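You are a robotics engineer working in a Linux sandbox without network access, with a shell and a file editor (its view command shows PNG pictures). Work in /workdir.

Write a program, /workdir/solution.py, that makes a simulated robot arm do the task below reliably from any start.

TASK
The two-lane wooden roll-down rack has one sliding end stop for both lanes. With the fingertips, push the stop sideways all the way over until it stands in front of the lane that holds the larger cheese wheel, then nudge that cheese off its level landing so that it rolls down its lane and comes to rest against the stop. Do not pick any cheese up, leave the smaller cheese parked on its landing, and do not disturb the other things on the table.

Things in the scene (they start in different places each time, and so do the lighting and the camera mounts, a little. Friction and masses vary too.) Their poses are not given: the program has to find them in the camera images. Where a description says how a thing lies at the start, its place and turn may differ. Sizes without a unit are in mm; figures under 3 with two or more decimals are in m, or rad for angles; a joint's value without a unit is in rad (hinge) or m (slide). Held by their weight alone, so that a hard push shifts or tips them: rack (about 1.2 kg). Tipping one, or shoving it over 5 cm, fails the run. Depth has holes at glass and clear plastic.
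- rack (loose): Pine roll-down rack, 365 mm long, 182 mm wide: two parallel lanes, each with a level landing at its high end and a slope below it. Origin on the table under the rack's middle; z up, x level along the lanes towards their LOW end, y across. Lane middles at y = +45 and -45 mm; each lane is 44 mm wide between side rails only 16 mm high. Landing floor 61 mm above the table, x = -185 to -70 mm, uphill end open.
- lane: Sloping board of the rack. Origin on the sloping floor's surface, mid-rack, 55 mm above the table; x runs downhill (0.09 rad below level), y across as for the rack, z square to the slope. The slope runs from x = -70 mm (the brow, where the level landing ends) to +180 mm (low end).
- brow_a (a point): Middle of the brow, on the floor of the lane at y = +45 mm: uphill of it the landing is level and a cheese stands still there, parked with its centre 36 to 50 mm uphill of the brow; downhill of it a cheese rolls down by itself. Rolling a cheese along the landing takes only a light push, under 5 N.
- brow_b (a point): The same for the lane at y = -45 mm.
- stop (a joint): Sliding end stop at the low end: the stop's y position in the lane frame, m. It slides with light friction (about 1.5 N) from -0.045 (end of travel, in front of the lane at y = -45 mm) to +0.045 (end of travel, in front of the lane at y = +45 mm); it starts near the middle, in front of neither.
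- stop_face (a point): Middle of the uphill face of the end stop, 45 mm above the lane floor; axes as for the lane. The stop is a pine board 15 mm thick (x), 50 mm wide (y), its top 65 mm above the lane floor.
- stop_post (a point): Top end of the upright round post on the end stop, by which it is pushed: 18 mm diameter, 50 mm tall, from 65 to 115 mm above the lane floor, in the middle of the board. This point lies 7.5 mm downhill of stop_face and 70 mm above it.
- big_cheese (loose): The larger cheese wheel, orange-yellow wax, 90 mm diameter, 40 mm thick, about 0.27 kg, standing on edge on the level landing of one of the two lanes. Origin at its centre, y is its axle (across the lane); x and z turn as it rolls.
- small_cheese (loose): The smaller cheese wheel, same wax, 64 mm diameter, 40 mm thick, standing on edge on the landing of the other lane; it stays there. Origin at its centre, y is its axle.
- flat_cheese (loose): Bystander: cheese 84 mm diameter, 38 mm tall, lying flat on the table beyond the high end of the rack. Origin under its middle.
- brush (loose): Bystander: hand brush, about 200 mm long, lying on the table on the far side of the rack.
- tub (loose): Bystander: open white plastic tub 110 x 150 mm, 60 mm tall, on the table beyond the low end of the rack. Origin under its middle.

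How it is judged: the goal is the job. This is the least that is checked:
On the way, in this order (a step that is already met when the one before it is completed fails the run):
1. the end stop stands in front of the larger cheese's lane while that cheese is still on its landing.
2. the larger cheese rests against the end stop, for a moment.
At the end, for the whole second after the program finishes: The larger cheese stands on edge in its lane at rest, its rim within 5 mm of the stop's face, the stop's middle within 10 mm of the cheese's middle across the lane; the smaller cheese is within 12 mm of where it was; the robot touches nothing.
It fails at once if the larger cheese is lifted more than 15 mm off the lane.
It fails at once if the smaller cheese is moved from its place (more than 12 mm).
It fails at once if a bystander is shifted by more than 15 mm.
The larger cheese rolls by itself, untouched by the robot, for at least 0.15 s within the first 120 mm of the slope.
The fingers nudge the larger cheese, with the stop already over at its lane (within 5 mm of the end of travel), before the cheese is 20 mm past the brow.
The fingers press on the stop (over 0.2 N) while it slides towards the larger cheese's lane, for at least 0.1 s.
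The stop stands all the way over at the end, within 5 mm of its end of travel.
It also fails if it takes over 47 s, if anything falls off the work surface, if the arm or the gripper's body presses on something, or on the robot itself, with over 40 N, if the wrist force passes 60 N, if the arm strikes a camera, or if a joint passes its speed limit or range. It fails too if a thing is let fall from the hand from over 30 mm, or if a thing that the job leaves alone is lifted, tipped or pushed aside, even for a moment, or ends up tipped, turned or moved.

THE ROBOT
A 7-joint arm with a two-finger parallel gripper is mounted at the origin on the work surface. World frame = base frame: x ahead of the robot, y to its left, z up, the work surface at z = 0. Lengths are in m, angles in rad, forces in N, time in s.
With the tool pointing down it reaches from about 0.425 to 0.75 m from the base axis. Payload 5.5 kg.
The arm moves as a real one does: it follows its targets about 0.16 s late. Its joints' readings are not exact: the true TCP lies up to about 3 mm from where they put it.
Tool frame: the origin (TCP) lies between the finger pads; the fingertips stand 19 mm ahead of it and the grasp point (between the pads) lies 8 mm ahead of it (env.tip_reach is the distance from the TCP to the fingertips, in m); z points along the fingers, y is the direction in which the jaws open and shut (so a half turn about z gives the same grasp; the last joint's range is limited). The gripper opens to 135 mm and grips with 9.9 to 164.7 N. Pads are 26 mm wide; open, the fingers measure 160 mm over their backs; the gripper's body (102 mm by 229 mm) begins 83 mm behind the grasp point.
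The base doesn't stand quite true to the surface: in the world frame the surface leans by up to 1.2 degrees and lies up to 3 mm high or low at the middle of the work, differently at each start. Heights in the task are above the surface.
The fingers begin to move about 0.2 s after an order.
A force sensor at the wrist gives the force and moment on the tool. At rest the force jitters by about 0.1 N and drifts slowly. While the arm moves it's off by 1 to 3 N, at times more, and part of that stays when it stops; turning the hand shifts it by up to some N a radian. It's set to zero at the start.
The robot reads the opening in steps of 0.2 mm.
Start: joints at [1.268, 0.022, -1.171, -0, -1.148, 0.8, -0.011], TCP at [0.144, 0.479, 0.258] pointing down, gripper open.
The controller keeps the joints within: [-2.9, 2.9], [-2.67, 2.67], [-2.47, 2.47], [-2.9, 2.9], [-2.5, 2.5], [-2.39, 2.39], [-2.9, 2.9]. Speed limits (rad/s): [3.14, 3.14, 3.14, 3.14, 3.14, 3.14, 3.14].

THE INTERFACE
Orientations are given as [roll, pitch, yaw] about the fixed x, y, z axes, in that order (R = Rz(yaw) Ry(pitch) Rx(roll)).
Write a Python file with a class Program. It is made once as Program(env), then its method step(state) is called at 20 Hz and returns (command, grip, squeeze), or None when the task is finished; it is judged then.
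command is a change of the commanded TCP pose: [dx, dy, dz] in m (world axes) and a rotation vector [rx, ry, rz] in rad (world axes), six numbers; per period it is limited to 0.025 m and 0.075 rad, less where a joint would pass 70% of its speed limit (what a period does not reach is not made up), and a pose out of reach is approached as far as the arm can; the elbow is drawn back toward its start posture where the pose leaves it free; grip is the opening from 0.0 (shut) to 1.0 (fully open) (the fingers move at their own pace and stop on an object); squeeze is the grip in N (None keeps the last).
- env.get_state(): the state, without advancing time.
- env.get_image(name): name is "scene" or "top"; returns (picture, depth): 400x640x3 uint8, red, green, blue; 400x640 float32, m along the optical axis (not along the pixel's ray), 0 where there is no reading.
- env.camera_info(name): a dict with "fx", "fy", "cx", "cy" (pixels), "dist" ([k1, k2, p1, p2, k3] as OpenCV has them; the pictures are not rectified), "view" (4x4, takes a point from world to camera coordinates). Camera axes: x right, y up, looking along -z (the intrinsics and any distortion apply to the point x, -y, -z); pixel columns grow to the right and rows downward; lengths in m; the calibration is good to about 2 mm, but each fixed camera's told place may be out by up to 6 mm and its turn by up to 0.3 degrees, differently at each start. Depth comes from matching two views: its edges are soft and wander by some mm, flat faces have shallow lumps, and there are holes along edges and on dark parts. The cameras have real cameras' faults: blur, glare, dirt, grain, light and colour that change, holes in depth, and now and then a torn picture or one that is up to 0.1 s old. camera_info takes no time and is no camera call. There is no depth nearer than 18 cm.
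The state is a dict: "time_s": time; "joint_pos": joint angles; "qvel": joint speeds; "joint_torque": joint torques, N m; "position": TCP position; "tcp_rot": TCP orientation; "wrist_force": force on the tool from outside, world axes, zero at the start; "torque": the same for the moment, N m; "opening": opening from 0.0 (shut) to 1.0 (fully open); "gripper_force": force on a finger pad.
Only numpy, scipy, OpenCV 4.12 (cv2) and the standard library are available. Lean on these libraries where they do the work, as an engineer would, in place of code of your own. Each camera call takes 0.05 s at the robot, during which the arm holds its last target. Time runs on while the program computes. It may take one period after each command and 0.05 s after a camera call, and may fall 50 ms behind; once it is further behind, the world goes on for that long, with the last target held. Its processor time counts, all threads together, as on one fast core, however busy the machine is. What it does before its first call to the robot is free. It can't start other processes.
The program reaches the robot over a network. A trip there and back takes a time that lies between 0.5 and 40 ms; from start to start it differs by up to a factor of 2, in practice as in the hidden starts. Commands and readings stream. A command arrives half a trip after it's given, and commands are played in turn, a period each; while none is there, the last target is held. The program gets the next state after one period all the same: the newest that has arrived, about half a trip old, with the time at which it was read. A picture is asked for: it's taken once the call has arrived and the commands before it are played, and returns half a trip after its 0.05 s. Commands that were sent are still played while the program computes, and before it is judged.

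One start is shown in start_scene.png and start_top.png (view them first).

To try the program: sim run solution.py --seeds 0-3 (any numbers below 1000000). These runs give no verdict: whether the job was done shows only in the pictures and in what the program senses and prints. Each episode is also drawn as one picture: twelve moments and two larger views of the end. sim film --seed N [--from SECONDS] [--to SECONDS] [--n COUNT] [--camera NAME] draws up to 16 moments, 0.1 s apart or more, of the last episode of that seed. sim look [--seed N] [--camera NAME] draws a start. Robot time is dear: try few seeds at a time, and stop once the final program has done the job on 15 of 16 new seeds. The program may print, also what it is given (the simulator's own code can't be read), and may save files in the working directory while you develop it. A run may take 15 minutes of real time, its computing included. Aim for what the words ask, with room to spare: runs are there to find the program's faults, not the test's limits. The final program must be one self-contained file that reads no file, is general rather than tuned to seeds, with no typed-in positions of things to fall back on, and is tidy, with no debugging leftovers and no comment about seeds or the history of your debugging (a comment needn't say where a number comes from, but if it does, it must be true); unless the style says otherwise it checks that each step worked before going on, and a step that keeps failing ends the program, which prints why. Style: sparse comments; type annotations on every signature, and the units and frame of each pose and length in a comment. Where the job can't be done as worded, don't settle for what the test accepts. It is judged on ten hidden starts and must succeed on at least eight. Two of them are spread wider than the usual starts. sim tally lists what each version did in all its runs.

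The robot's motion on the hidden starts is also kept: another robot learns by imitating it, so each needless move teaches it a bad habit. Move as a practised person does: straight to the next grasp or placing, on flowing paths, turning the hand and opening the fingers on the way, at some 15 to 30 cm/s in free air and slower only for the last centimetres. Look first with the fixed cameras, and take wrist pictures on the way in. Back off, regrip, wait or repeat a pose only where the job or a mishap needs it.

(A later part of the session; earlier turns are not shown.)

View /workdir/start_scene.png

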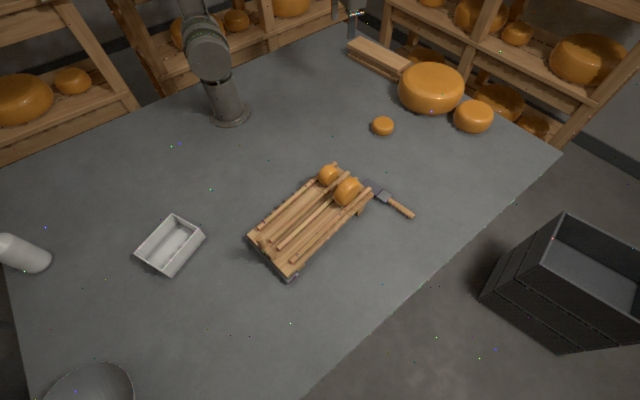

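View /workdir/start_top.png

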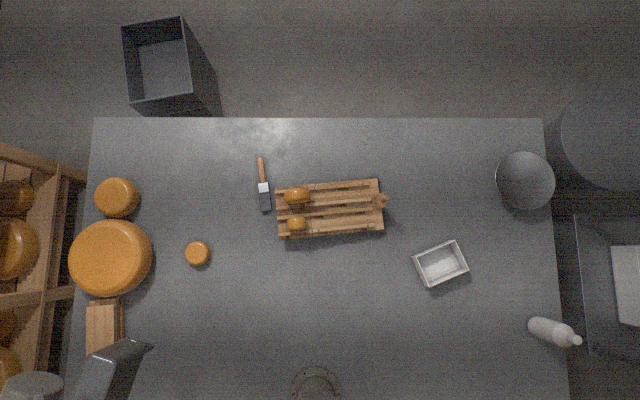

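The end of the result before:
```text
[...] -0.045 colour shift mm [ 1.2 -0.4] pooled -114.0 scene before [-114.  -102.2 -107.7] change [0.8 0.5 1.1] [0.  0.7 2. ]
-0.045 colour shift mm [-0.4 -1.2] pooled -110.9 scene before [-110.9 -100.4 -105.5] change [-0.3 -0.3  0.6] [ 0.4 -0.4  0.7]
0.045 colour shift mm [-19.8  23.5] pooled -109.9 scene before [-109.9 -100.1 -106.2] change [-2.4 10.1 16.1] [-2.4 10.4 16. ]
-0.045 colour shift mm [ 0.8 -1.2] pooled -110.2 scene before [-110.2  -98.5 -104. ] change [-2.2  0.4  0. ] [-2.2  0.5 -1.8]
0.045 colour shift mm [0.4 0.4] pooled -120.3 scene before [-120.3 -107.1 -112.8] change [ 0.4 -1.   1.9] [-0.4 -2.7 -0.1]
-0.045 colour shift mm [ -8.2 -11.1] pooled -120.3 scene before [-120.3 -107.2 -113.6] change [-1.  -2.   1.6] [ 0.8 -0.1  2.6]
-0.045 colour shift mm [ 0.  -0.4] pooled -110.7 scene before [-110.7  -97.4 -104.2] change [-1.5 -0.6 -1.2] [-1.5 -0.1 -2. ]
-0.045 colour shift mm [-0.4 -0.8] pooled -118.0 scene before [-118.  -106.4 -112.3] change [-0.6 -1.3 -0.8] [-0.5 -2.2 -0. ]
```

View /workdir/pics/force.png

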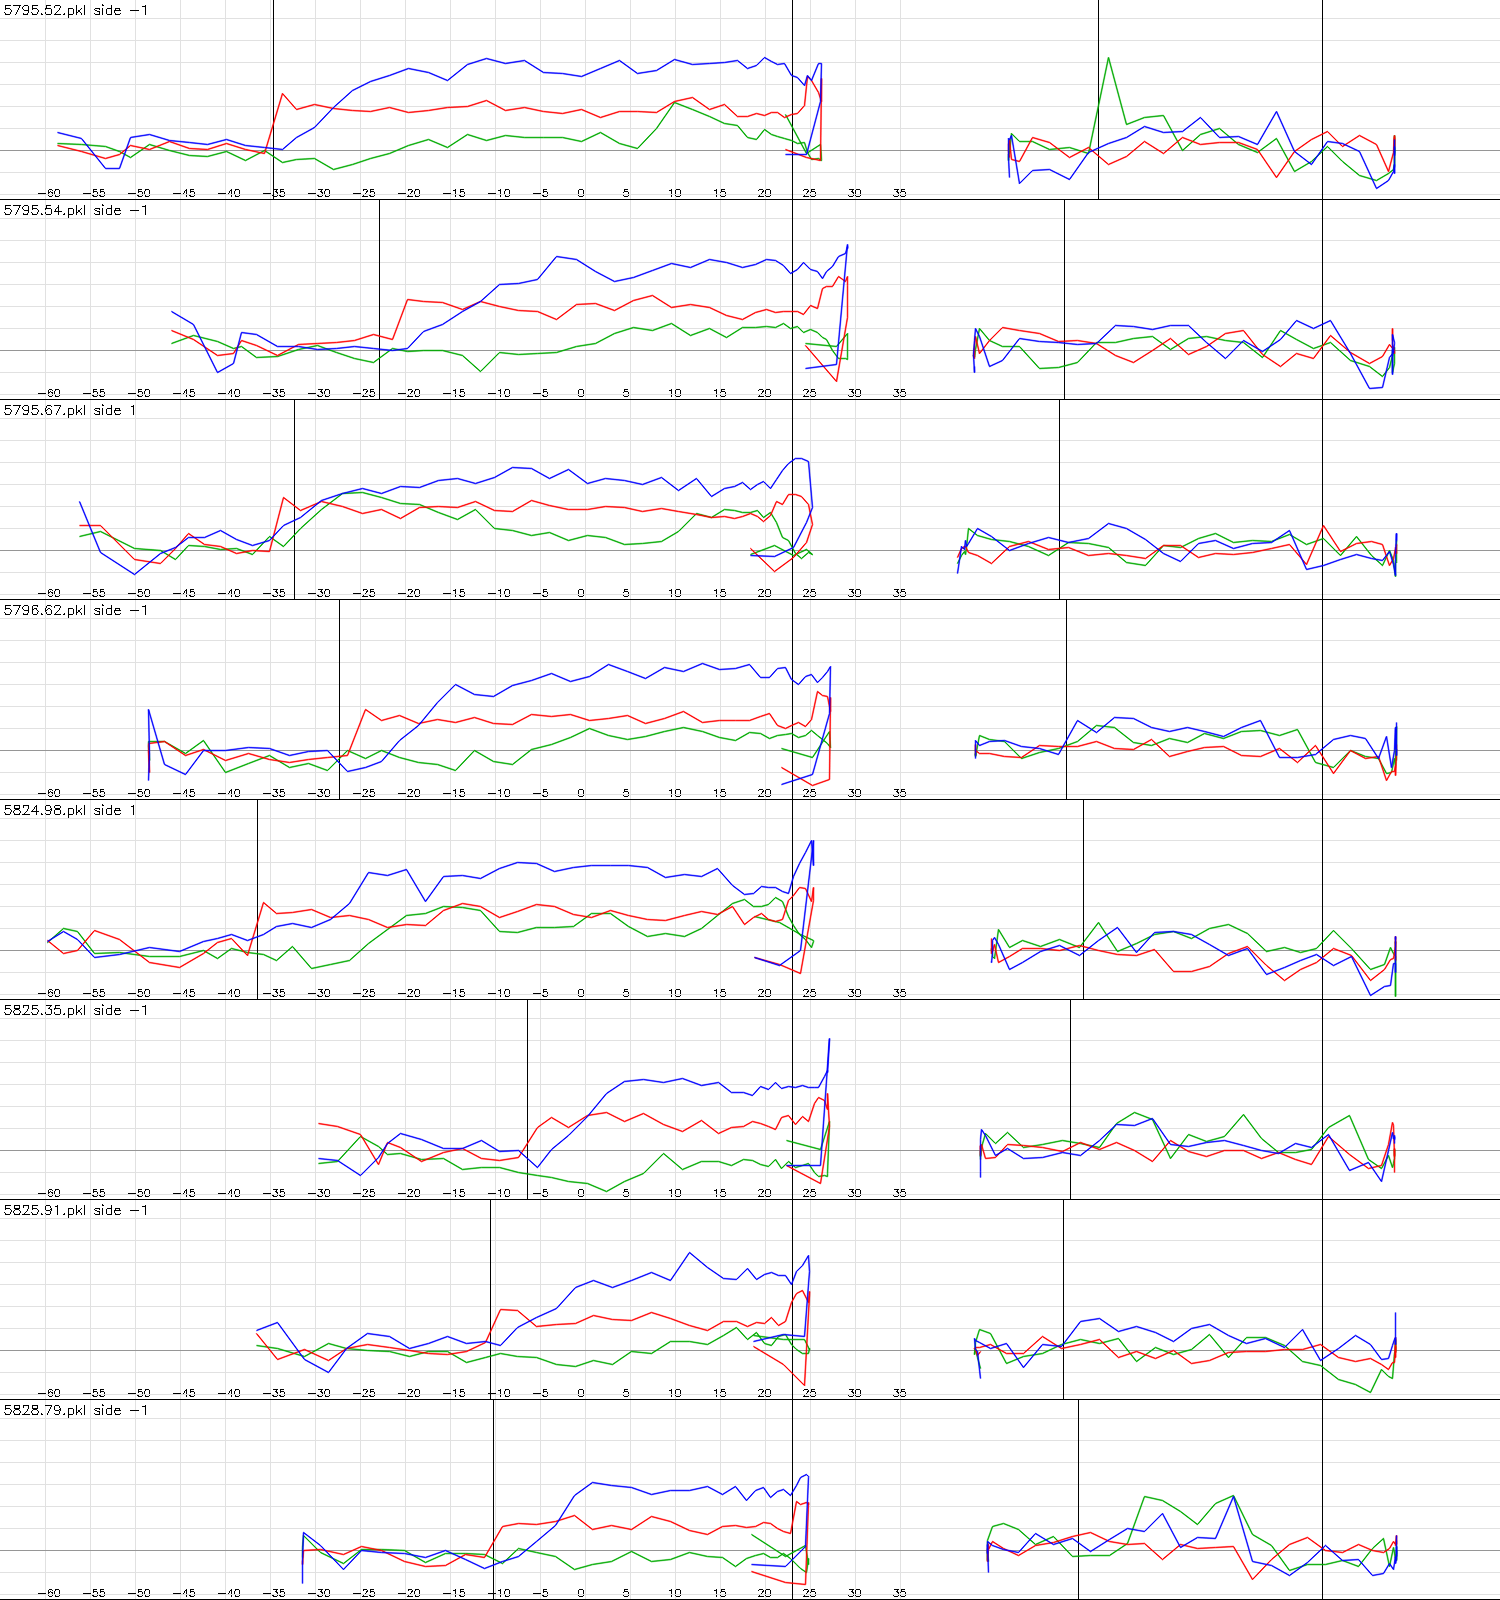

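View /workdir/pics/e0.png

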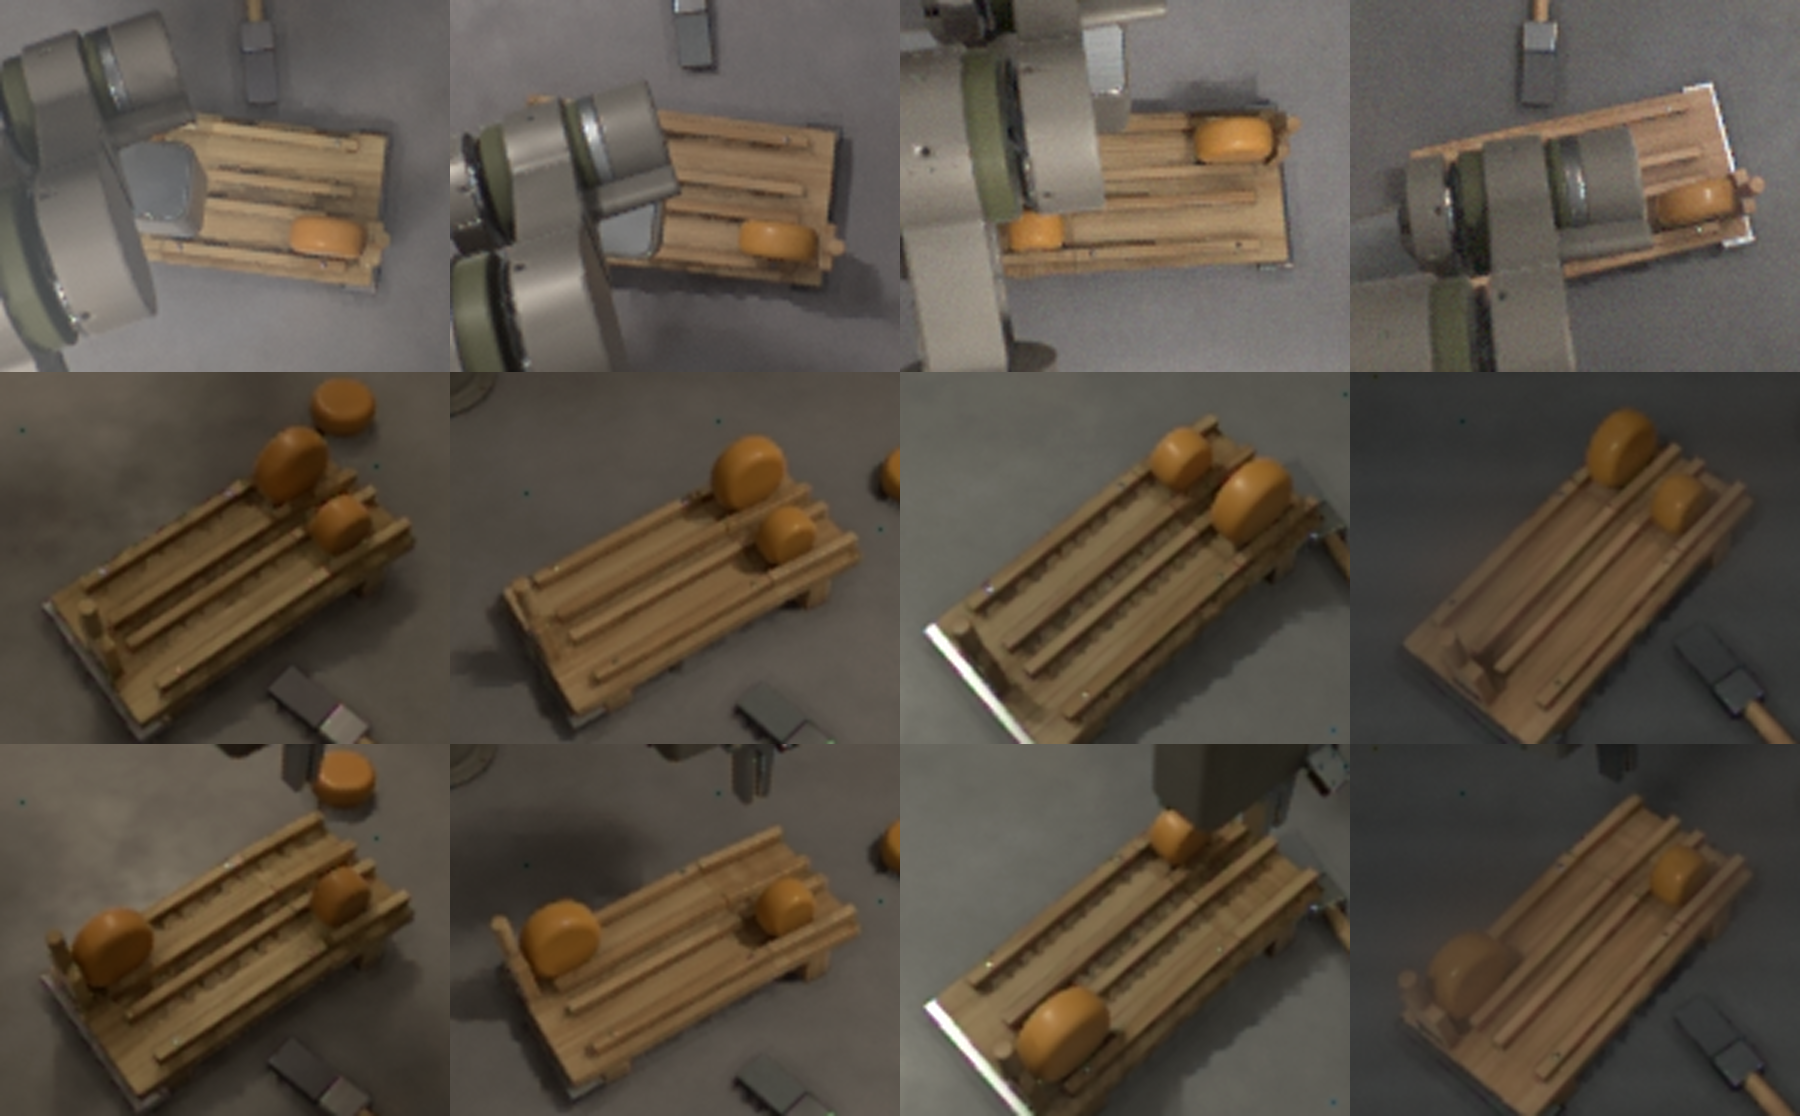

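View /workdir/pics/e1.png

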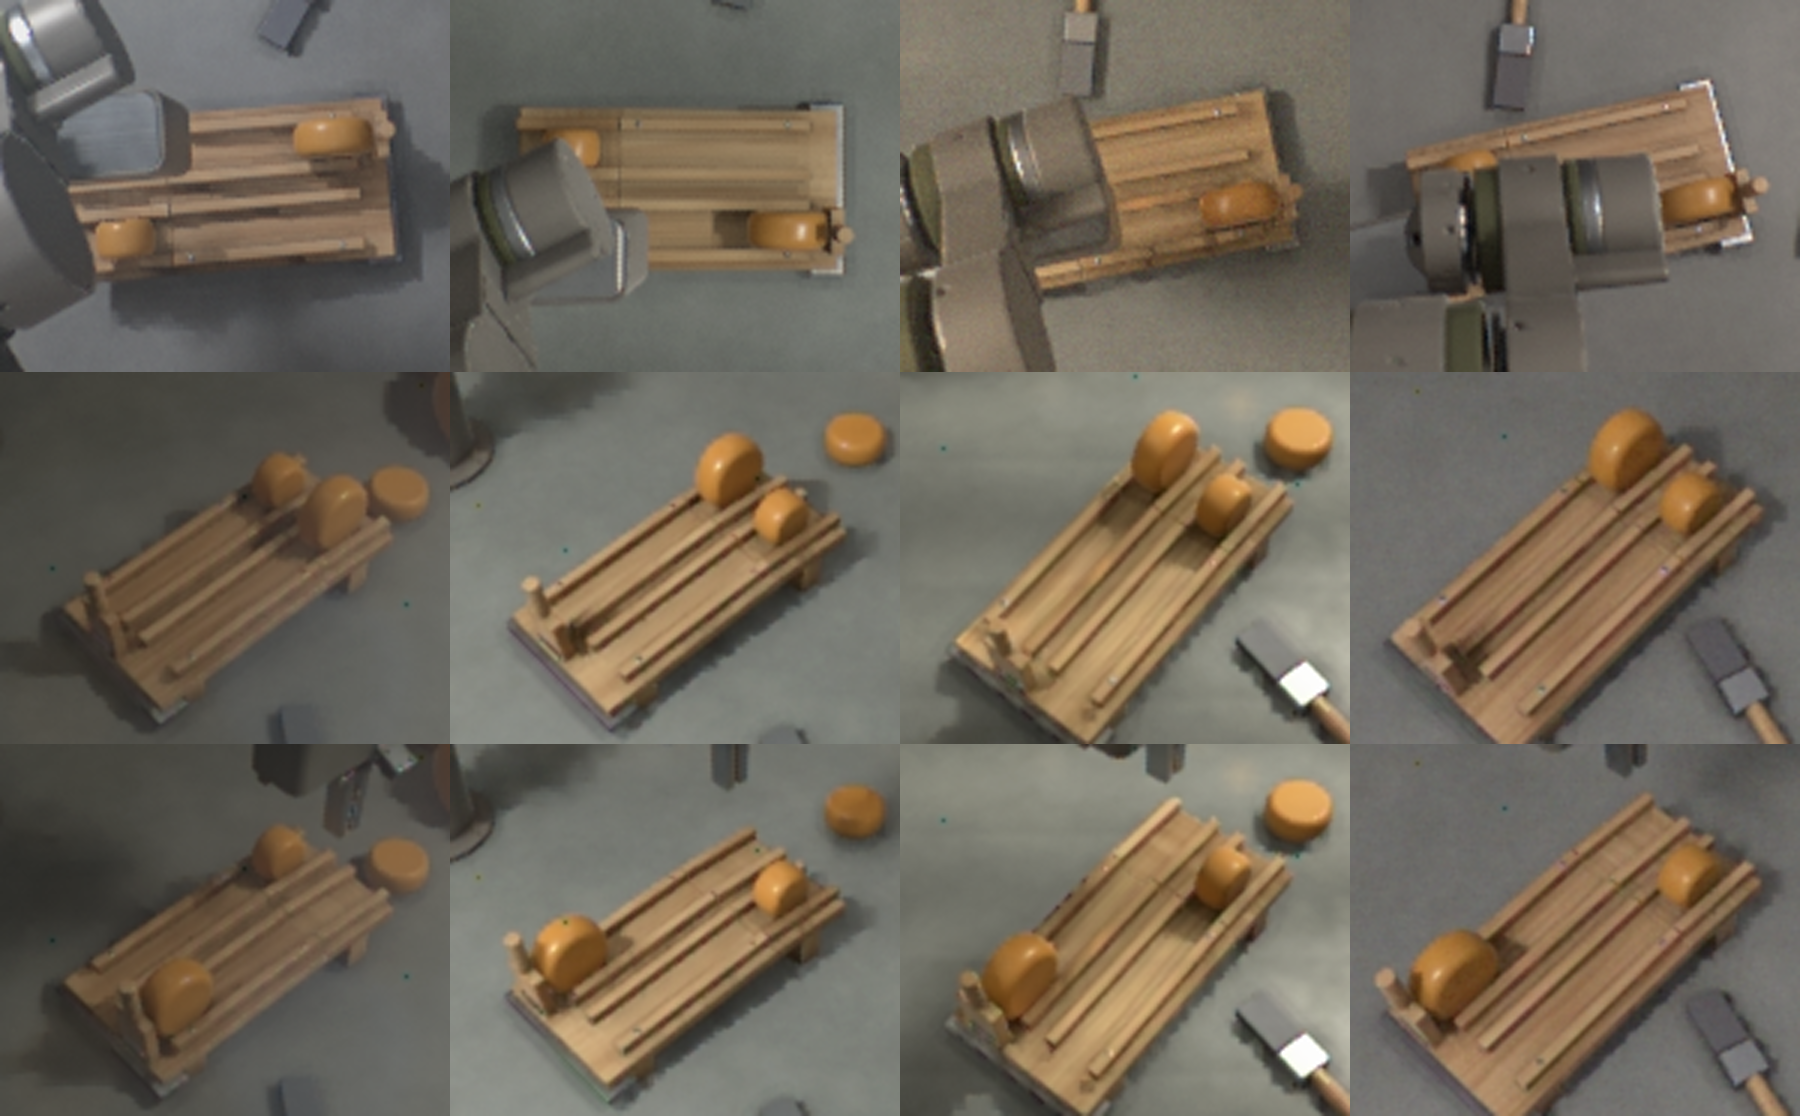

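```bash
cd /workdir; for s in 308-311 312-315; do sim run solution.py --seeds $s; done
cat > fault.txt <<'E'

_Q=Program
class Program(_Q):
    n1=0; n2=0
    def slide_stop(s):
        s.n1+=1
        for c in super().slide_stop():
            yield c
            if s.n1==1 and np.sign(s.lane_y)*s.on_rack(s.target)[1]>0.004: return
    def nudge(s):
        s.n2+=1
        if s.n2==1:
            x,y,z=s.on_rack(s.target)
            yield from s.move([(s.to_world(x+.028,y,z),.03,.003),(s.to_world(x+.02,y,CLEAR_Z),.1,0)],s.upright)
        else: yield from super().nudge()
E
cat solution.py wrap.txt fault.txt > devf.py; sim run devf.py --seeds 103; python3 rep.py 1
python3 - <<'E'
import cv2,glob,numpy as np
T=[]
for s in range(308,316):
    im=cv2.imread(sorted(glob.glob(f'/workdir/pics/film_*_{s}.png'))[-1])
    a=im[675:,:600][110:330,170:470]; b=im[675:,600:][110:330,150:450]
    t=cv2.resize(np.vstack([a,b]),None,fx=1.6,fy=1.6,interpolation=2); cv2.putText(t,str(s),(5,20),0,.7,(0,255,255),2); T.append(t)
cv2.imwrite('/workdir/pics/last.png',np.vstack([np.hstack(T[:4]),np.hstack(T[4:])]))
E
cp $(ls pics/film_*_312.png | tail -1) pics/one.png; md5sum solution.py; sim tally
```

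View /workdir/pics/last.png

View /workdir/pics/one.png

```text
seed 308: ran (12.98 s, 0.24 s of it while the program computed)
  peaks (forces smoothed over 0.04 s; joint_speed as a share of its limit): {'wrist_N': 6.71, 'joint_speed': 0.2}
  printed:
    Done. As seen: stop 0 mm off its lane, cheese 1 mm from the stop, smaller cheese 1 mm from its place.
seed 309: ran (12.92 s, 0.17 s of it while the program computed)
  peaks (forces smoothed over 0.04 s; joint_speed as a share of its limit): {'wrist_N': 4.62, 'joint_speed': 0.19}
  printed:
    Done. As seen: stop 1 mm off its lane, cheese -5 mm from the stop, smaller cheese 3 mm from its place.
seed 310: ran (13.13 s, 0.28 s of it while the program computed)
  peaks (forces smoothed over 0.04 s; joint_speed as a share of its limit): {'wrist_N': 4.79, 'joint_speed': 0.2}
  printed:
    Done. As seen: stop 0 mm off its lane, cheese -0 mm from the stop, smaller cheese 2 mm from its place.
seed 311: ran (13.17 s, 0.39 s of it while the program computed)
  peaks (forces smoothed over 0.04 s; joint_speed as a share of its limit): {'wrist_N': 5.59, 'joint_speed': 0.2}
  printed:
    Done. As seen: stop 0 mm off its lane, cheese -2 mm from the stop, smaller cheese 3 mm from its place.
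seed 308 drawn, picture: /workdir/pics/film_42_308.png
seed 309 drawn, picture: /workdir/pics/film_42_309.png
seed 310 drawn, picture: /workdir/pics/film_42_310.png
seed 311 drawn, picture: /workdir/pics/film_42_311.png
4 run
seed 312: ran (12.85 s, 0.28 s of it while the program computed)
  peaks (forces smoothed over 0.04 s; joint_speed as a share of its limit): {'wrist_N': 4.76, 'joint_speed': 0.19}
  printed:
    Done. As seen: stop 3 mm off its lane, cheese -5 mm from the stop, smaller cheese 1 mm from its place.
seed 313: ran (14.1 s, 0.25 s of it while the program computed)
  peaks (forces smoothed over 0.04 s; joint_speed as a share of its limit): {'wrist_N': 4.51, 'joint_speed': 0.18}
  printed:
    Done. As seen: stop 1 mm off its lane, cheese -2 mm from the stop, smaller cheese 2 mm from its place.
seed 314: ran (12.56 s, 0.23 s of it while the program computed)
  peaks (forces smoothed over 0.04 s; joint_speed as a share of its limit): {'wrist_N': 5.54, 'joint_speed': 0.2}
  printed:
    Done. As seen: stop 1 mm off its lane, cheese -1 mm from the stop, smaller cheese 1 mm from its place.
seed 315: ran (12.82 s, 0.22 s of it while the program computed)
  peaks (forces smoothed over 0.04 s; joint_speed as a share of its limit): {'wrist_N': 6.3, 'joint_speed': 0.2}
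  printed:
    Done. As seen: stop 1 mm off its lane, cheese -1 mm from the stop, smaller cheese 0 mm from its place.
seed 312 drawn, picture: /workdir/pics/film_46_312.png
seed 313 drawn, picture: /workdir/pics/film_46_313.png
seed 314 drawn, picture: /workdir/pics/film_46_314.png
seed 315 drawn, picture: /workdir/pics/film_46_315.png
4 run
seed 103: ran (22.75 s, 0.12 s of it while the program computed)
  peaks (forces smoothed over 0.04 s; joint_speed as a share of its limit): {'wrist_N': 4.29, 'joint_speed': 0.2}
  printed:
    The stop is not all the way over.
    The cheese has halted short of the stop.
    Done. As seen: stop 3 mm off its lane, cheese 3 mm from the stop, smaller cheese 0 mm from its place.
    runs/1799215939.76.pkl t 20.61 rack [ 0.461  0.058 -0.007] -78.5 lane 0.045 post [0.1751 0.0132] [0.1766 0.0478] cheese -0.1136 0.1164 small -0.1142
seed 103 drawn, picture: /workdir/pics/film_47_103.png
1 run
1799215939.76.pkl T 20.6 side 1.0 rack shift [array([0.1, 1.1]), array([0.1, 1.8])] nudge F -3.7 looks [(-114, array([174.6,  31.8])), (-114, array([176.2,  43.5])), (-109, array([175.5,  44.7])), (-110, array([173. ,  44.2])), (-108, array([175.3,  44.5])), (118, array([173.8,  46.8])), (116, array([176.6,  47.8]))]
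eed5c001ba2a6b29bdf59a9113df3de1  solution.py
version 1, capture.py: 4 runs, on seeds 0-3; peak wrist force 0 N, highest fall 0 mm, largest shift of a thing to be left alone 0 mm
version 2, probe.py: 1 runs, on seeds 3; peak wrist force 1 N, highest fall 0 mm, largest shift of a thing to be left alone 0 mm
version 3, dev.py: 2 runs, on seeds 0,3; peak wrist force 3 N, highest fall 0 mm, largest shift of a thing to be left alone 6 mm
version 4, dev.py: 4 runs, on seeds 3-6; peak wrist force 5 N, highest fall 0 mm, largest shift of a thing to be left alone 1 mm
version 5, probe2.py: 1 runs, on seeds 3; peak wrist force 2 N, highest fall 0 mm, largest shift of a thing to be left alone 0 mm
version 6, devf.py: 2 runs, on seeds 4,6; peak wrist force 5 N, highest fall 0 mm, largest shift of a thing to be left alone 1 mm
version 7, dev.py: 8 runs, on seeds 100-107; peak wrist force 4 N, highest fall 0 mm, largest shift of a thing to be left alone 3 mm
version 8, dev.py: 4 runs, on seeds 6,102-103,107; peak wrist force 5 N, highest fall 0 mm, largest shift of a thing to be left alone 2 mm
version 9, dev.py: 4 runs, on seeds 102,200-202; peak wrist force 6 N, highest fall 0 mm, largest shift of a thing to be left alone 2 mm
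version 10, dev.py: 8 runs, on seeds 300-307; peak wrist force 6 N, highest fall 0 mm, largest shift of a thing to be left alone 2 mm
version 11, solution.py as it stands: 8 runs, on seeds 308-315; peak wrist force 7 N, highest fall 0 mm, largest shift of a thing to be left alone 2 mm
version 12, devf.py: 1 runs, on seeds 103; peak wrist force 4 N, highest fall 0 mm, largest shift of a thing to be left alone 1 mm
```

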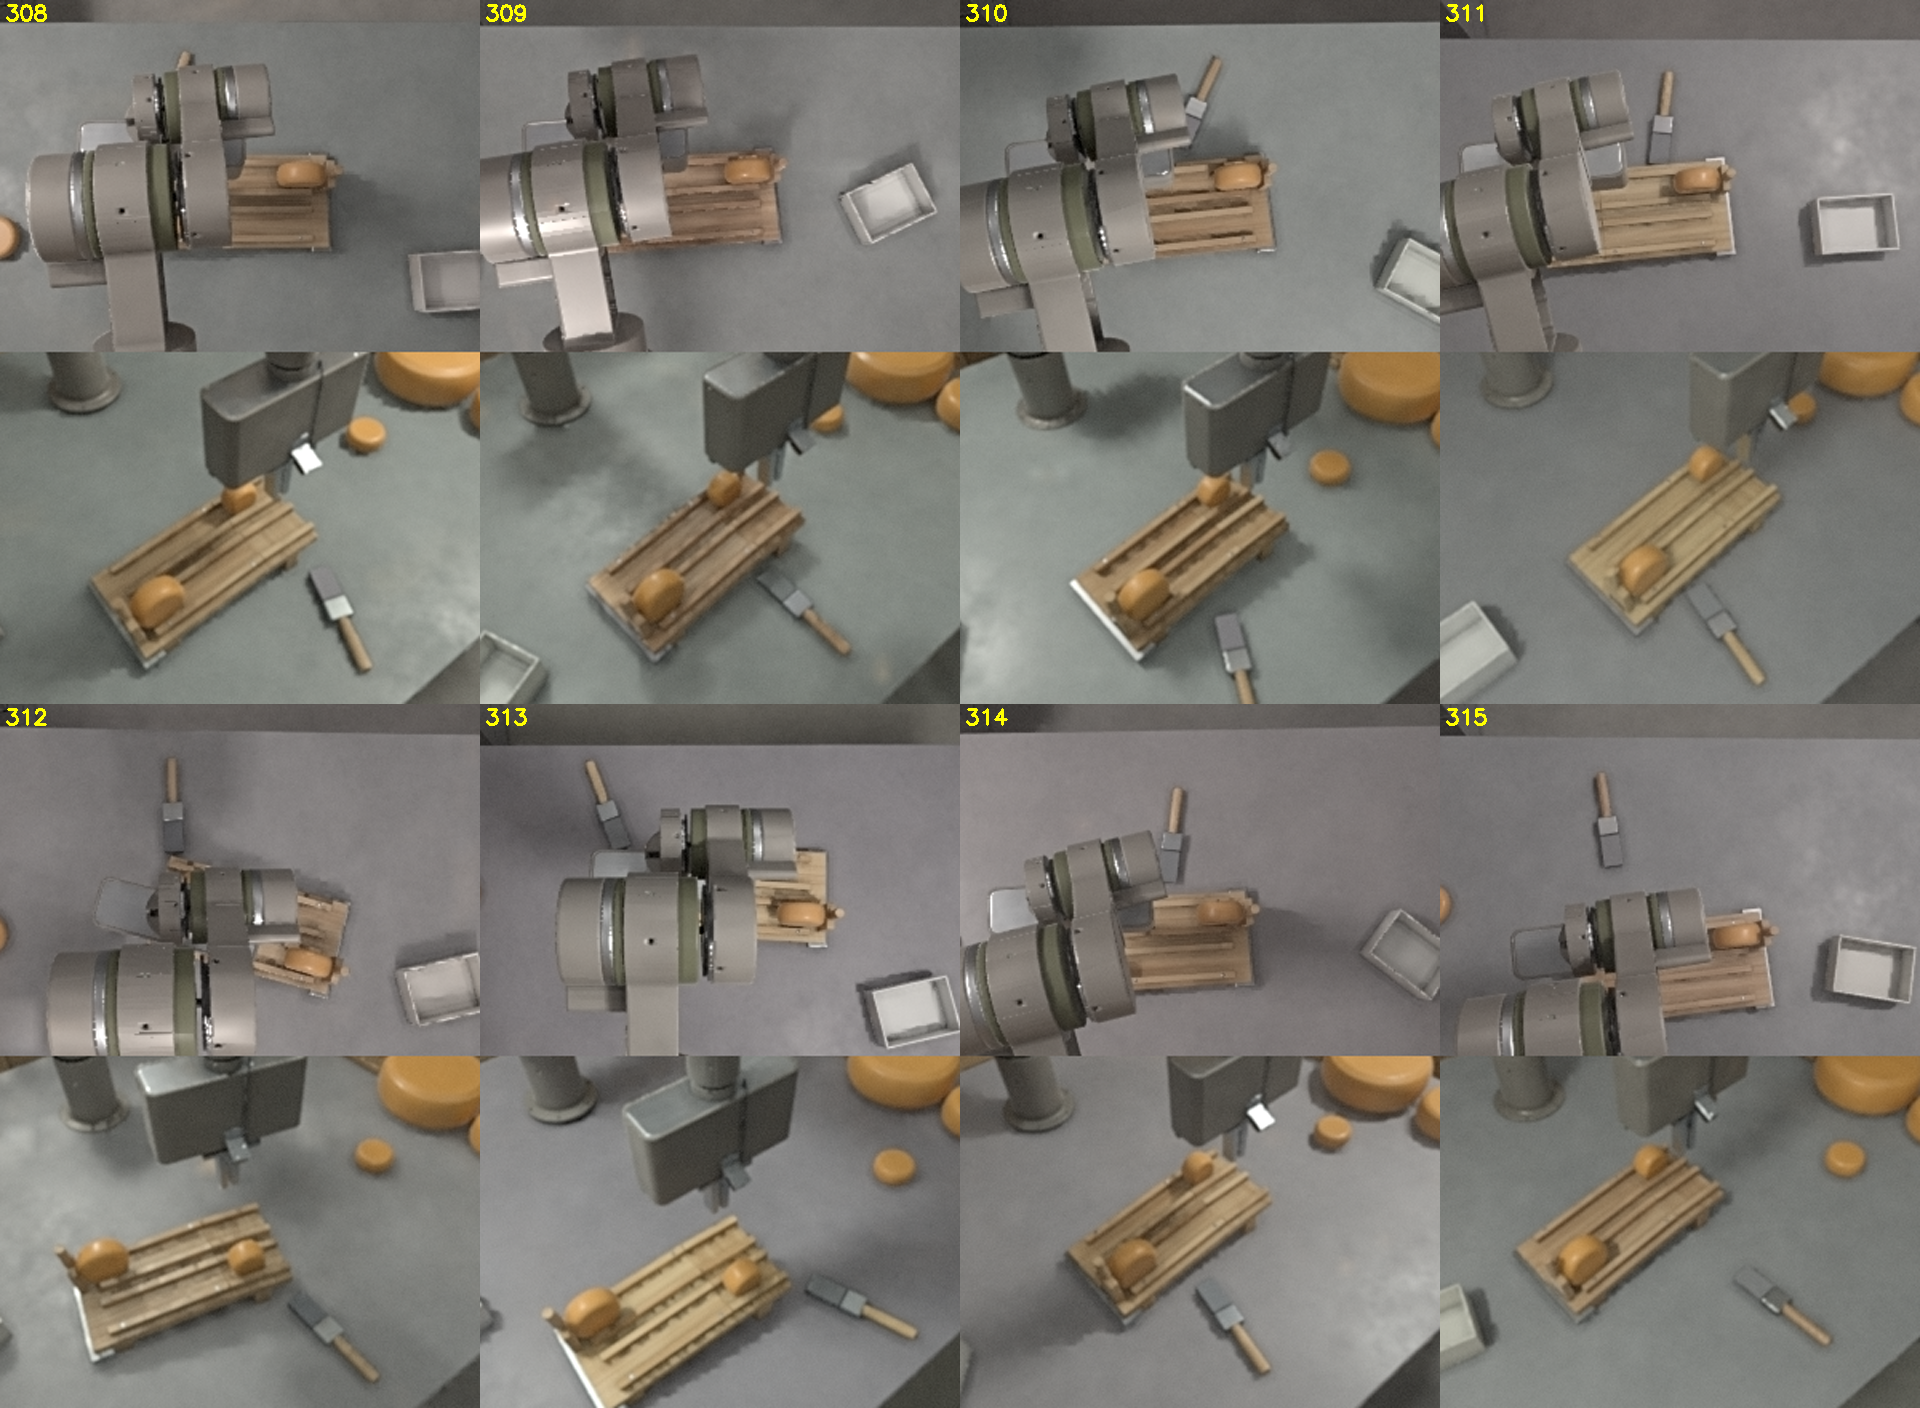

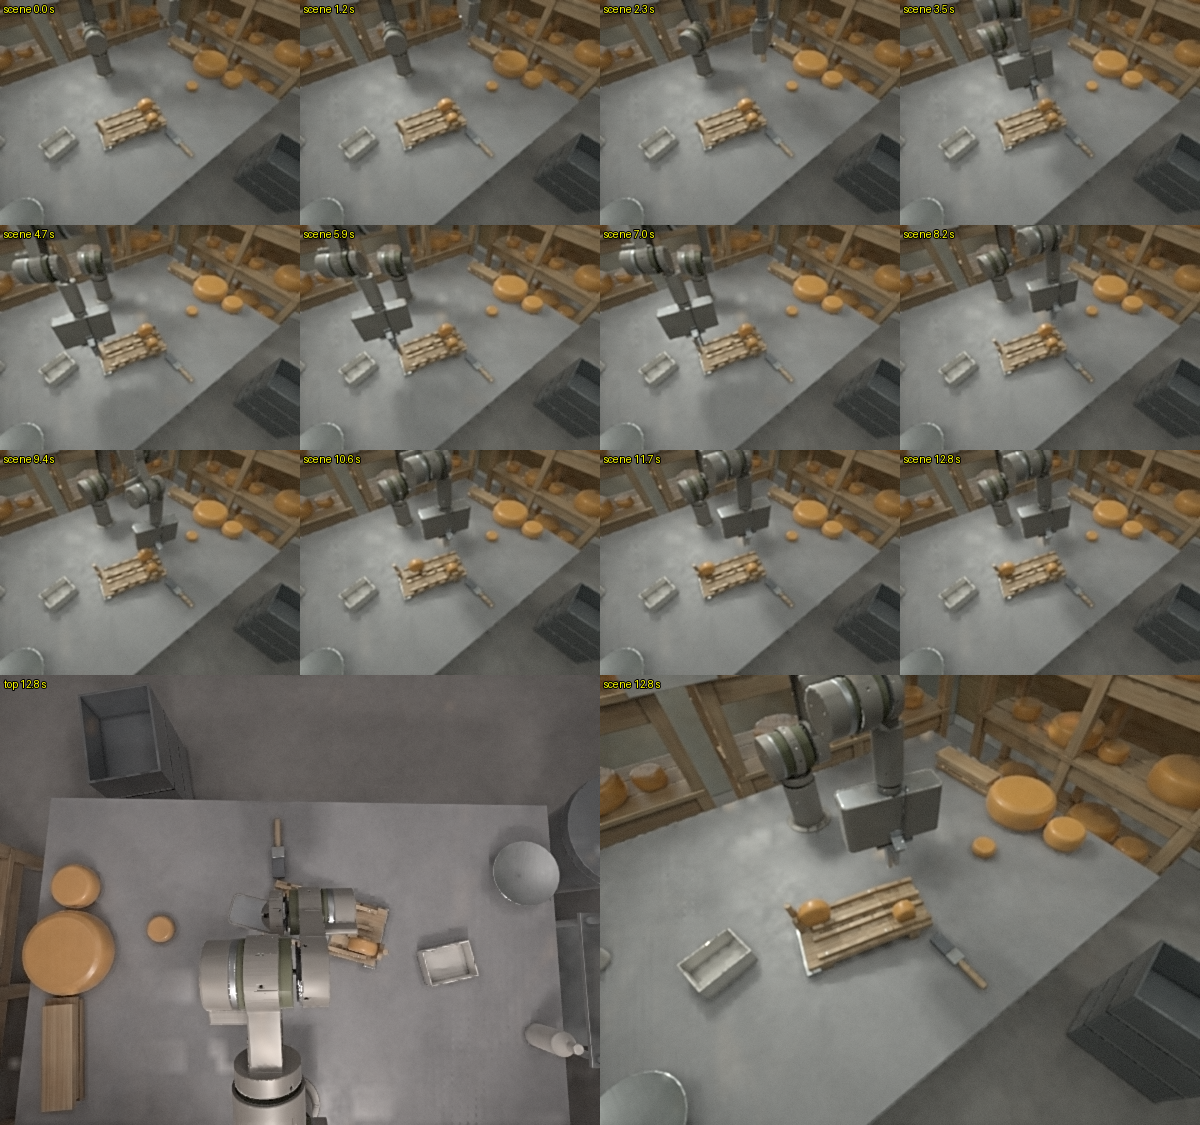

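```bash
cd /workdir; mkdir -p scratch; mv a.py capture.py dev.py devf.py ends.py fault.txt lean.py off.py p1.py probe.py probe2.py rep.py show.py small.py stress.py v_upright.py viz.py wrap.txt data runs scratch/; rm -rf __pycache__; ls; sed -n 20,60p solution.py; sed -n '/^class Program/,$p' solution.py
```

```text
pics
scratch
solution.py
start_scene.png
start_top.png
PERIOD = 0.05  # s
ATTEMPTS = 3

# The rack and what is on it (m, rack frame).
HIGH_END_X, BROW_X, RAIL_END_X, LOW_END_X = -0.185, -0.070, 0.145, 0.180
HALF_WIDTH = 0.091
LANDING_Z = 0.061
SLOPE = 0.09  # rad
LANE_Y = 0.045  # also the stop's end of travel
RAIL_YS, RAIL_HALF_WIDTH, RAIL_HEIGHT = (0.017, 0.073), 0.006, 0.016
POST_RADIUS, POST_TOP_Z = 0.009, 0.154
POST_NEAR_SIDE = 0.0015  # how far the post's visible points lie in front of its axis, on average
POST_TO_CHEESE = 0.057  # along x, from the post's upper half to the centre of the cheese at the stop
BIG_RADIUS, SMALL_RADIUS = 0.045, 0.032

# The hand (m), with its jaws along the lanes: x and y as for the rack.
FINGER_GAP = 0.006  # makes a broader pusher, yet is far too narrow for the post
FULL_OPENING = 0.135
PUSHER_HALF_X = 0.0125 + FINGER_GAP / 2
PUSHER_HALF_Y = 0.013
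APPROACH_GAP = 0.018  # left before a contact, to cover the cameras' error

# Fingertip heights (m, rack frame).
CLEAR_Z = 0.190
POST_PUSH_Z = 0.128  # at the end of the push
NUDGE_HEIGHT = 0.028  # above the lane floor

# Pushing the stop. The rack slides almost as easily as the stop does, so the fingers lean over the
# post and sink as they go: both press the rack onto the table.
PUSH_LEAN = 0.26  # rad
PUSH_DIP = 0.12  # m down per m across
TOUCH_WINDOW = 0.014  # m either side of where the cameras expect the first touch
OVERTRAVEL = 0.005  # m beyond the reckoned end, if that end is not felt
TOUCH_FORCE, END_FORCE, FORCE_LIMIT = 0.7, 1.0, 8.0  # N, along the push

# Speeds (m/s) and acceleration (m/s^2).
TRAVEL_SPEED, NEAR_SPEED, NUDGE_SPEED, SLIDE_SPEED, SEAT_SPEED = 0.28, 0.15, 0.07, 0.04, 0.014
ACCELERATION = 0.7


class StepFailed(Exception):
class Program:
    def __init__(self, env: Any) -> None:
        self.env = env
        self.scene = Camera(env, "scene")
        self.cameras = (Camera(env, "top"), self.scene)
        self.state: dict[str, Any] = {}
        self.target = np.zeros(3)  # commanded fingertip place (m, world)
        self.attitude = Rotation.identity()  # commanded tool orientation (world)
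        self.upright = Rotation.identity()  # tool pointing down, jaws along the lanes (world)
        self.rack = np.eye(4)  # pose of the rack frame in the world
        self.scene_error = np.eye(4)  # takes the scene camera's rack pose to self.rack
        self.lane_y = 0.0  # the larger cheese's lane (m, rack frame)
        self.cheese_x = 0.0  # the larger cheese's centre (m, rack frame)
        self.small_x = 0.0  # the smaller cheese's centre at the start (m, rack frame)
        self.post = np.zeros(2)  # x, y of the post (m, rack frame)
        self.commands = self.job()

    def step(self, state: dict[str, Any]) -> Optional[Command]:
        self.state = state
        return next(self.commands, None)

    def job(self) -> Iterator[Command]:
        self.target = self.fingertips()
        self.attitude = Rotation.from_euler("xyz", self.state["tcp_rot"])
        try:
            self.survey()
            self.upright = Rotation.from_euler("xyz", [np.pi, 0.0, self.hand_yaw()])
            yield from self.set_stop()
            yield from self.roll_cheese()
            self.check_result()
        except StepFailed as reason:
            print(f"Giving up: {reason}.")

    # Looking

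    def survey(self) -> None:
        """Find the rack, the cheeses and the post."""
        for attempt in range(1, ATTEMPTS + 1):
            try:
                clouds = []
                for camera in self.cameras:
                    points = camera.capture(3)
                    camera.table = fit_table(points)
                    clouds.append(camera.to_table(points))
                rough = search_rack(np.vstack(clouds))
                for camera, cloud in zip(self.cameras, clouds):
                    camera.place = refine_rack(cloud, rough, (0.012, 0.004))
                top, scene = (to_rack(cloud, camera.place) for camera, cloud in zip(self.cameras, clouds))
                points = np.vstack([top, scene])
                self.lane_y = find_big_lane(points)
                self.cheese_x = find_cheese(points, self.lane_y, BIG_RADIUS)
                self.small_x = find_cheese(scene, -self.lane_y, SMALL_RADIUS)
                self.post = find_post(points, self.scene.eye_on_rack())
                self.merge_rack_poses()
                return
            except StepFailed:
                if attempt == ATTEMPTS:
                    raise

    def merge_rack_poses(self) -> None:
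        """Average the cameras' rack poses, so that their mounting errors partly cancel."""
        poses = np.array([camera.rack_pose() for camera in self.cameras])
        self.rack[:3, :3] = Rotation.from_matrix(poses[:, :3, :3]).mean().as_matrix()
        self.rack[:3, 3] = poses[:, :3, 3].mean(axis=0)
        self.scene_error = self.rack @ np.linalg.inv(self.scene.rack_pose())

    def observe(self, frames: int) -> np.ndarray:
        """Fresh points (m, rack frame) from the camera that sees under the arm; updates the post."""
        for attempt in range(1, ATTEMPTS + 1):
            try:
                cloud = self.scene.to_table(self.scene.capture(frames))
                place = refine_rack(cloud, self.scene.place, (0.004,))
                points = to_rack(cloud, place)
                self.post = find_post(points, self.scene.eye_on_rack())
                self.scene.place = place
                return points
            except StepFailed:
                if attempt == ATTEMPTS:
                    raise
                frames = 3

    def follow_rack(self) -> None:
        """After a mishap, aim at the rack where it was last seen."""
        self.rack = self.scene_error @ self.scene.rack_pose()

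    def cheese_gap(self) -> float:
        """Distance (m) from the larger cheese's rim to the stop's face, as last seen."""
        return self.post[0] - POST_TO_CHEESE - self.cheese_x

    # Moving

    def to_world(self, x: float, y: float, z: float) -> np.ndarray:
        """A place (m) from the rack frame to the world."""
        return transform(self.rack, np.array([x, y, z]))

    def on_rack(self, place: np.ndarray) -> np.ndarray:
        """A place (m) from the world to the rack frame."""
        return transform(np.linalg.inv(self.rack), place)

    def fingertips(self) -> np.ndarray:
        """Measured fingertip place (m, world)."""
        attitude = Rotation.from_euler("xyz", self.state["tcp_rot"])
        return self.state["position"] + attitude.apply([0.0, 0.0, self.env.tip_reach])

    def command(self, place: np.ndarray, attitude: Rotation) -> Command:
        """The command that takes the fingertips to place (m, world) and the tool to attitude (world)."""
        reach = [0.0, 0.0, self.env.tip_reach]
        shift = place - self.target - attitude.apply(reach) + self.attitude.apply(reach)
        turn = (attitude * self.attitude.inv()).as_rotvec()
        self.target, self.attitude = place, attitude
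        return np.r_[shift, turn], FINGER_GAP / FULL_OPENING, None

    def move(self, waypoints: Sequence[Waypoint], attitude: Rotation, end_speed: float = 0.0) -> Iterator[Command]:
        """Take the fingertips along waypoints, turning to attitude (world) on the way; end_speed in m/s."""
        path = plan_path(self.target, waypoints, end_speed)
        first, turn = self.attitude, (attitude * self.attitude.inv()).as_rotvec()
        for place, share in zip(path, np.minimum(np.linspace(0.0, 1.25, len(path)), 1.0)):
            yield self.command(place, Rotation.from_rotvec(turn * share ** 2 * (3 - 2 * share)) * first)

    def wait(self, duration: float) -> Iterator[Command]:
        """Hold still for duration (s)."""
        for _ in range(round(duration / PERIOD)):
            yield self.command(self.target, self.attitude)

    def hand_yaw(self) -> float:
        """Yaw (rad, world) that lays the jaws along the lanes with the least turn of the wrist."""
        swing = np.arctan2(self.rack[1, 3], self.rack[0, 3]) - np.arctan2(self.target[1], self.target[0])
        carried = self.state["tcp_rot"][2] + swing
        across = np.arctan2(self.rack[1, 1], self.rack[0, 1])
        return float(carried + (across - carried + np.pi / 2) % np.pi - np.pi / 2)

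    # The job's steps

    def set_stop(self) -> Iterator[Command]:
        """Push the stop over; ends with the fingers behind the larger cheese."""
        side = np.sign(self.lane_y)
        for attempt in range(ATTEMPTS):
            yield from self.go_to_post(from_start=attempt == 0)
            yield from self.slide_stop()
            x, y, z = self.on_rack(self.target)
            y -= side * 0.014
            yield from self.go_behind_cheese([(self.to_world(x, y, z), NEAR_SPEED, 0.008),
                                              (self.to_world(x - 0.12, y, CLEAR_Z), TRAVEL_SPEED, 0.08)])
            if self.stop_is_over():
                return
            print("The stop is not all the way over.")
            self.follow_rack()
        raise StepFailed("the stop will not go all the way over")

    def go_to_post(self, from_start: bool) -> Iterator[Command]:
        """Come down beside the post and start moving towards it."""
        side = np.sign(self.lane_y)
        x = self.post[0]
        z = POST_PUSH_Z + PUSH_DIP * (LANE_Y - side * self.post[1] + APPROACH_GAP)
        y = self.post[1] - side * (post_standoff(z) + APPROACH_GAP)
        leaning = Rotation.from_rotvec(-side * PUSH_LEAN * self.rack[:3, 0]) * self.upright
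        here = self.on_rack(self.target)
        above = self.to_world(x + 0.06 * np.sign(here[0] - x), y, CLEAR_Z)
        if from_start:
            # Swing round the base: a straight line could pass too close to it.
            middle = (self.target + above) / 2
            middle[:2] *= (np.hypot(*self.target[:2]) + np.hypot(*above[:2])) / 2 / np.hypot(*middle[:2])
            lead_in = (middle, TRAVEL_SPEED, 0.3)
        else:
            lead_in = (self.to_world(here[0], here[1], CLEAR_Z), NEAR_SPEED, 0.02)
        yield from self.move([lead_in, (above, TRAVEL_SPEED, 0.05),
                              (self.to_world(x, y - side * 0.006, z), NEAR_SPEED, 0.008),
                              (self.to_world(x, y + side * 0.003, z), SLIDE_SPEED, 0.0)],
                             leaning, SLIDE_SPEED)

    def slide_stop(self) -> Iterator[Command]:
        """Push the post to its end of travel.

        On a slippery table that end can hardly be felt, so the push is measured out from the first touch.
        """
        side = np.sign(self.lane_y)
        across, up = side * self.rack[:3, 1], self.rack[:3, 2]
        expected = side * self.post[1]
        travel = LANE_Y - expected

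        def progress(tips: np.ndarray) -> float:
            """Where fingertips at tips (m, world) would hold the post (m along the push, rack frame)."""
            _, y, z = self.on_rack(tips)
            return side * y + post_standoff(z)

        places, forces = [], []  # measured progress (m) and the post's reaction (N)
        while True:
            place = progress(self.fingertips())
            force = -self.state["wrist_force"] @ across
            places.append(place)
            forces.append(force)
            touch = find_touch(places, forces, expected)
            if touch is None:
                touch = max(place, expected) if place < expected + TOUCH_WINDOW else expected
            sliding = [f for p, f in zip(places, forces) if p > touch]
            at_end = len(sliding) > 4 and place > touch + travel - 0.003 and force > np.median(sliding) + END_FORCE
            remaining = touch + travel - progress(self.target)
            if at_end or remaining < -OVERTRAVEL or force > forces[0] + FORCE_LIMIT:
                return
            speed = np.clip(remaining / 0.25, SEAT_SPEED, SLIDE_SPEED)
            yield self.command(self.target + (across - PUSH_DIP * up) * speed * PERIOD, self.attitude)

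    def stop_is_over(self) -> bool:
        """Whether the stop is seen at its end of travel; looks longer if in doubt."""
        for frames in (1, 5):
            self.observe(frames)
            if LANE_Y - np.sign(self.lane_y) * self.post[1] < 0.005:
                return True
        return False

    def go_behind_cheese(self, lead_in: Sequence[Waypoint]) -> Iterator[Command]:
        """Pass over the larger cheese and come down in its lane, uphill of it."""
        x = self.cheese_x - BIG_RADIUS - PUSHER_HALF_X - APPROACH_GAP
        z = float(floor_z(x)) + NUDGE_HEIGHT
        yield from self.move([*lead_in, (self.to_world(x, self.lane_y, CLEAR_Z), TRAVEL_SPEED, 0.05),
                              (self.to_world(x, self.lane_y, z), NEAR_SPEED, 0.0)], self.upright)

    def roll_cheese(self) -> Iterator[Command]:
        """Nudge the larger cheese over the brow and see it come to rest against the stop."""
        for attempt in range(ATTEMPTS):
            if attempt:
                self.follow_rack()
                yield from self.go_behind_cheese([])
            yield from self.nudge()
            if (yield from self.watch_cheese()):
                return
            print("The cheese has halted short of the stop.")
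        raise StepFailed("the cheese will not roll down to the stop")

    def nudge(self) -> Iterator[Command]:
        """Push the cheese along its lane, rising with its rim at the end so that it leaves rolling."""
        push = min(max(BROW_X + 0.015 - self.cheese_x, 0.025), self.cheese_gap() - 0.005)
        x = self.cheese_x + push - BIG_RADIUS - PUSHER_HALF_X
        z = float(floor_z(x)) + NUDGE_HEIGHT
        rise = min(push, 0.026)
        yield from self.move([(self.to_world(x - rise, self.lane_y, z), NUDGE_SPEED, 0.012),
                              (self.to_world(x, self.lane_y, z + rise), 1.4 * NUDGE_SPEED, 0.01),
                              (self.to_world(x, self.lane_y, CLEAR_Z), NEAR_SPEED, 0.0)], self.upright)

    def watch_cheese(self) -> Generator[Command, None, bool]:
        """Wait for the larger cheese to come to rest; tells whether it did so at the stop."""
        seen = []  # x of its centre (m, rack frame)
        for _ in range(12):
            yield from self.wait(0.3)
            try:
                self.cheese_x = find_cheese(self.observe(1), self.lane_y, BIG_RADIUS)
            except StepFailed:
                continue
            seen.append(self.cheese_x)
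            if self.cheese_gap() < 0.012:
                if len(seen) > 1 and np.ptp(seen[-2:]) < 0.005:
                    return True
            elif len(seen) > 2 and np.ptp(seen[-3:]) < 0.006:
                return False
        raise StepFailed("the cheese is not seen to come to rest")

    def check_result(self) -> None:
        """Make sure that the stop is still over and the smaller cheese still parked, and report."""
        points = self.observe(3)
        stop_offset = abs(self.post[1] - self.lane_y)
        small_shift = abs(find_cheese(points, -self.lane_y, SMALL_RADIUS) - self.small_x)
        if stop_offset > 0.008:
            raise StepFailed("the stop has slid back from the cheese's lane")
        if small_shift > 0.012:
            raise StepFailed("the smaller cheese has left its place")
        print(f"Done. As seen: stop {1000 * stop_offset:.0f} mm off its lane, "
              f"cheese {1000 * self.cheese_gap():.0f} mm from the stop, "
              f"smaller cheese {1000 * small_shift:.0f} mm from its place.")
```

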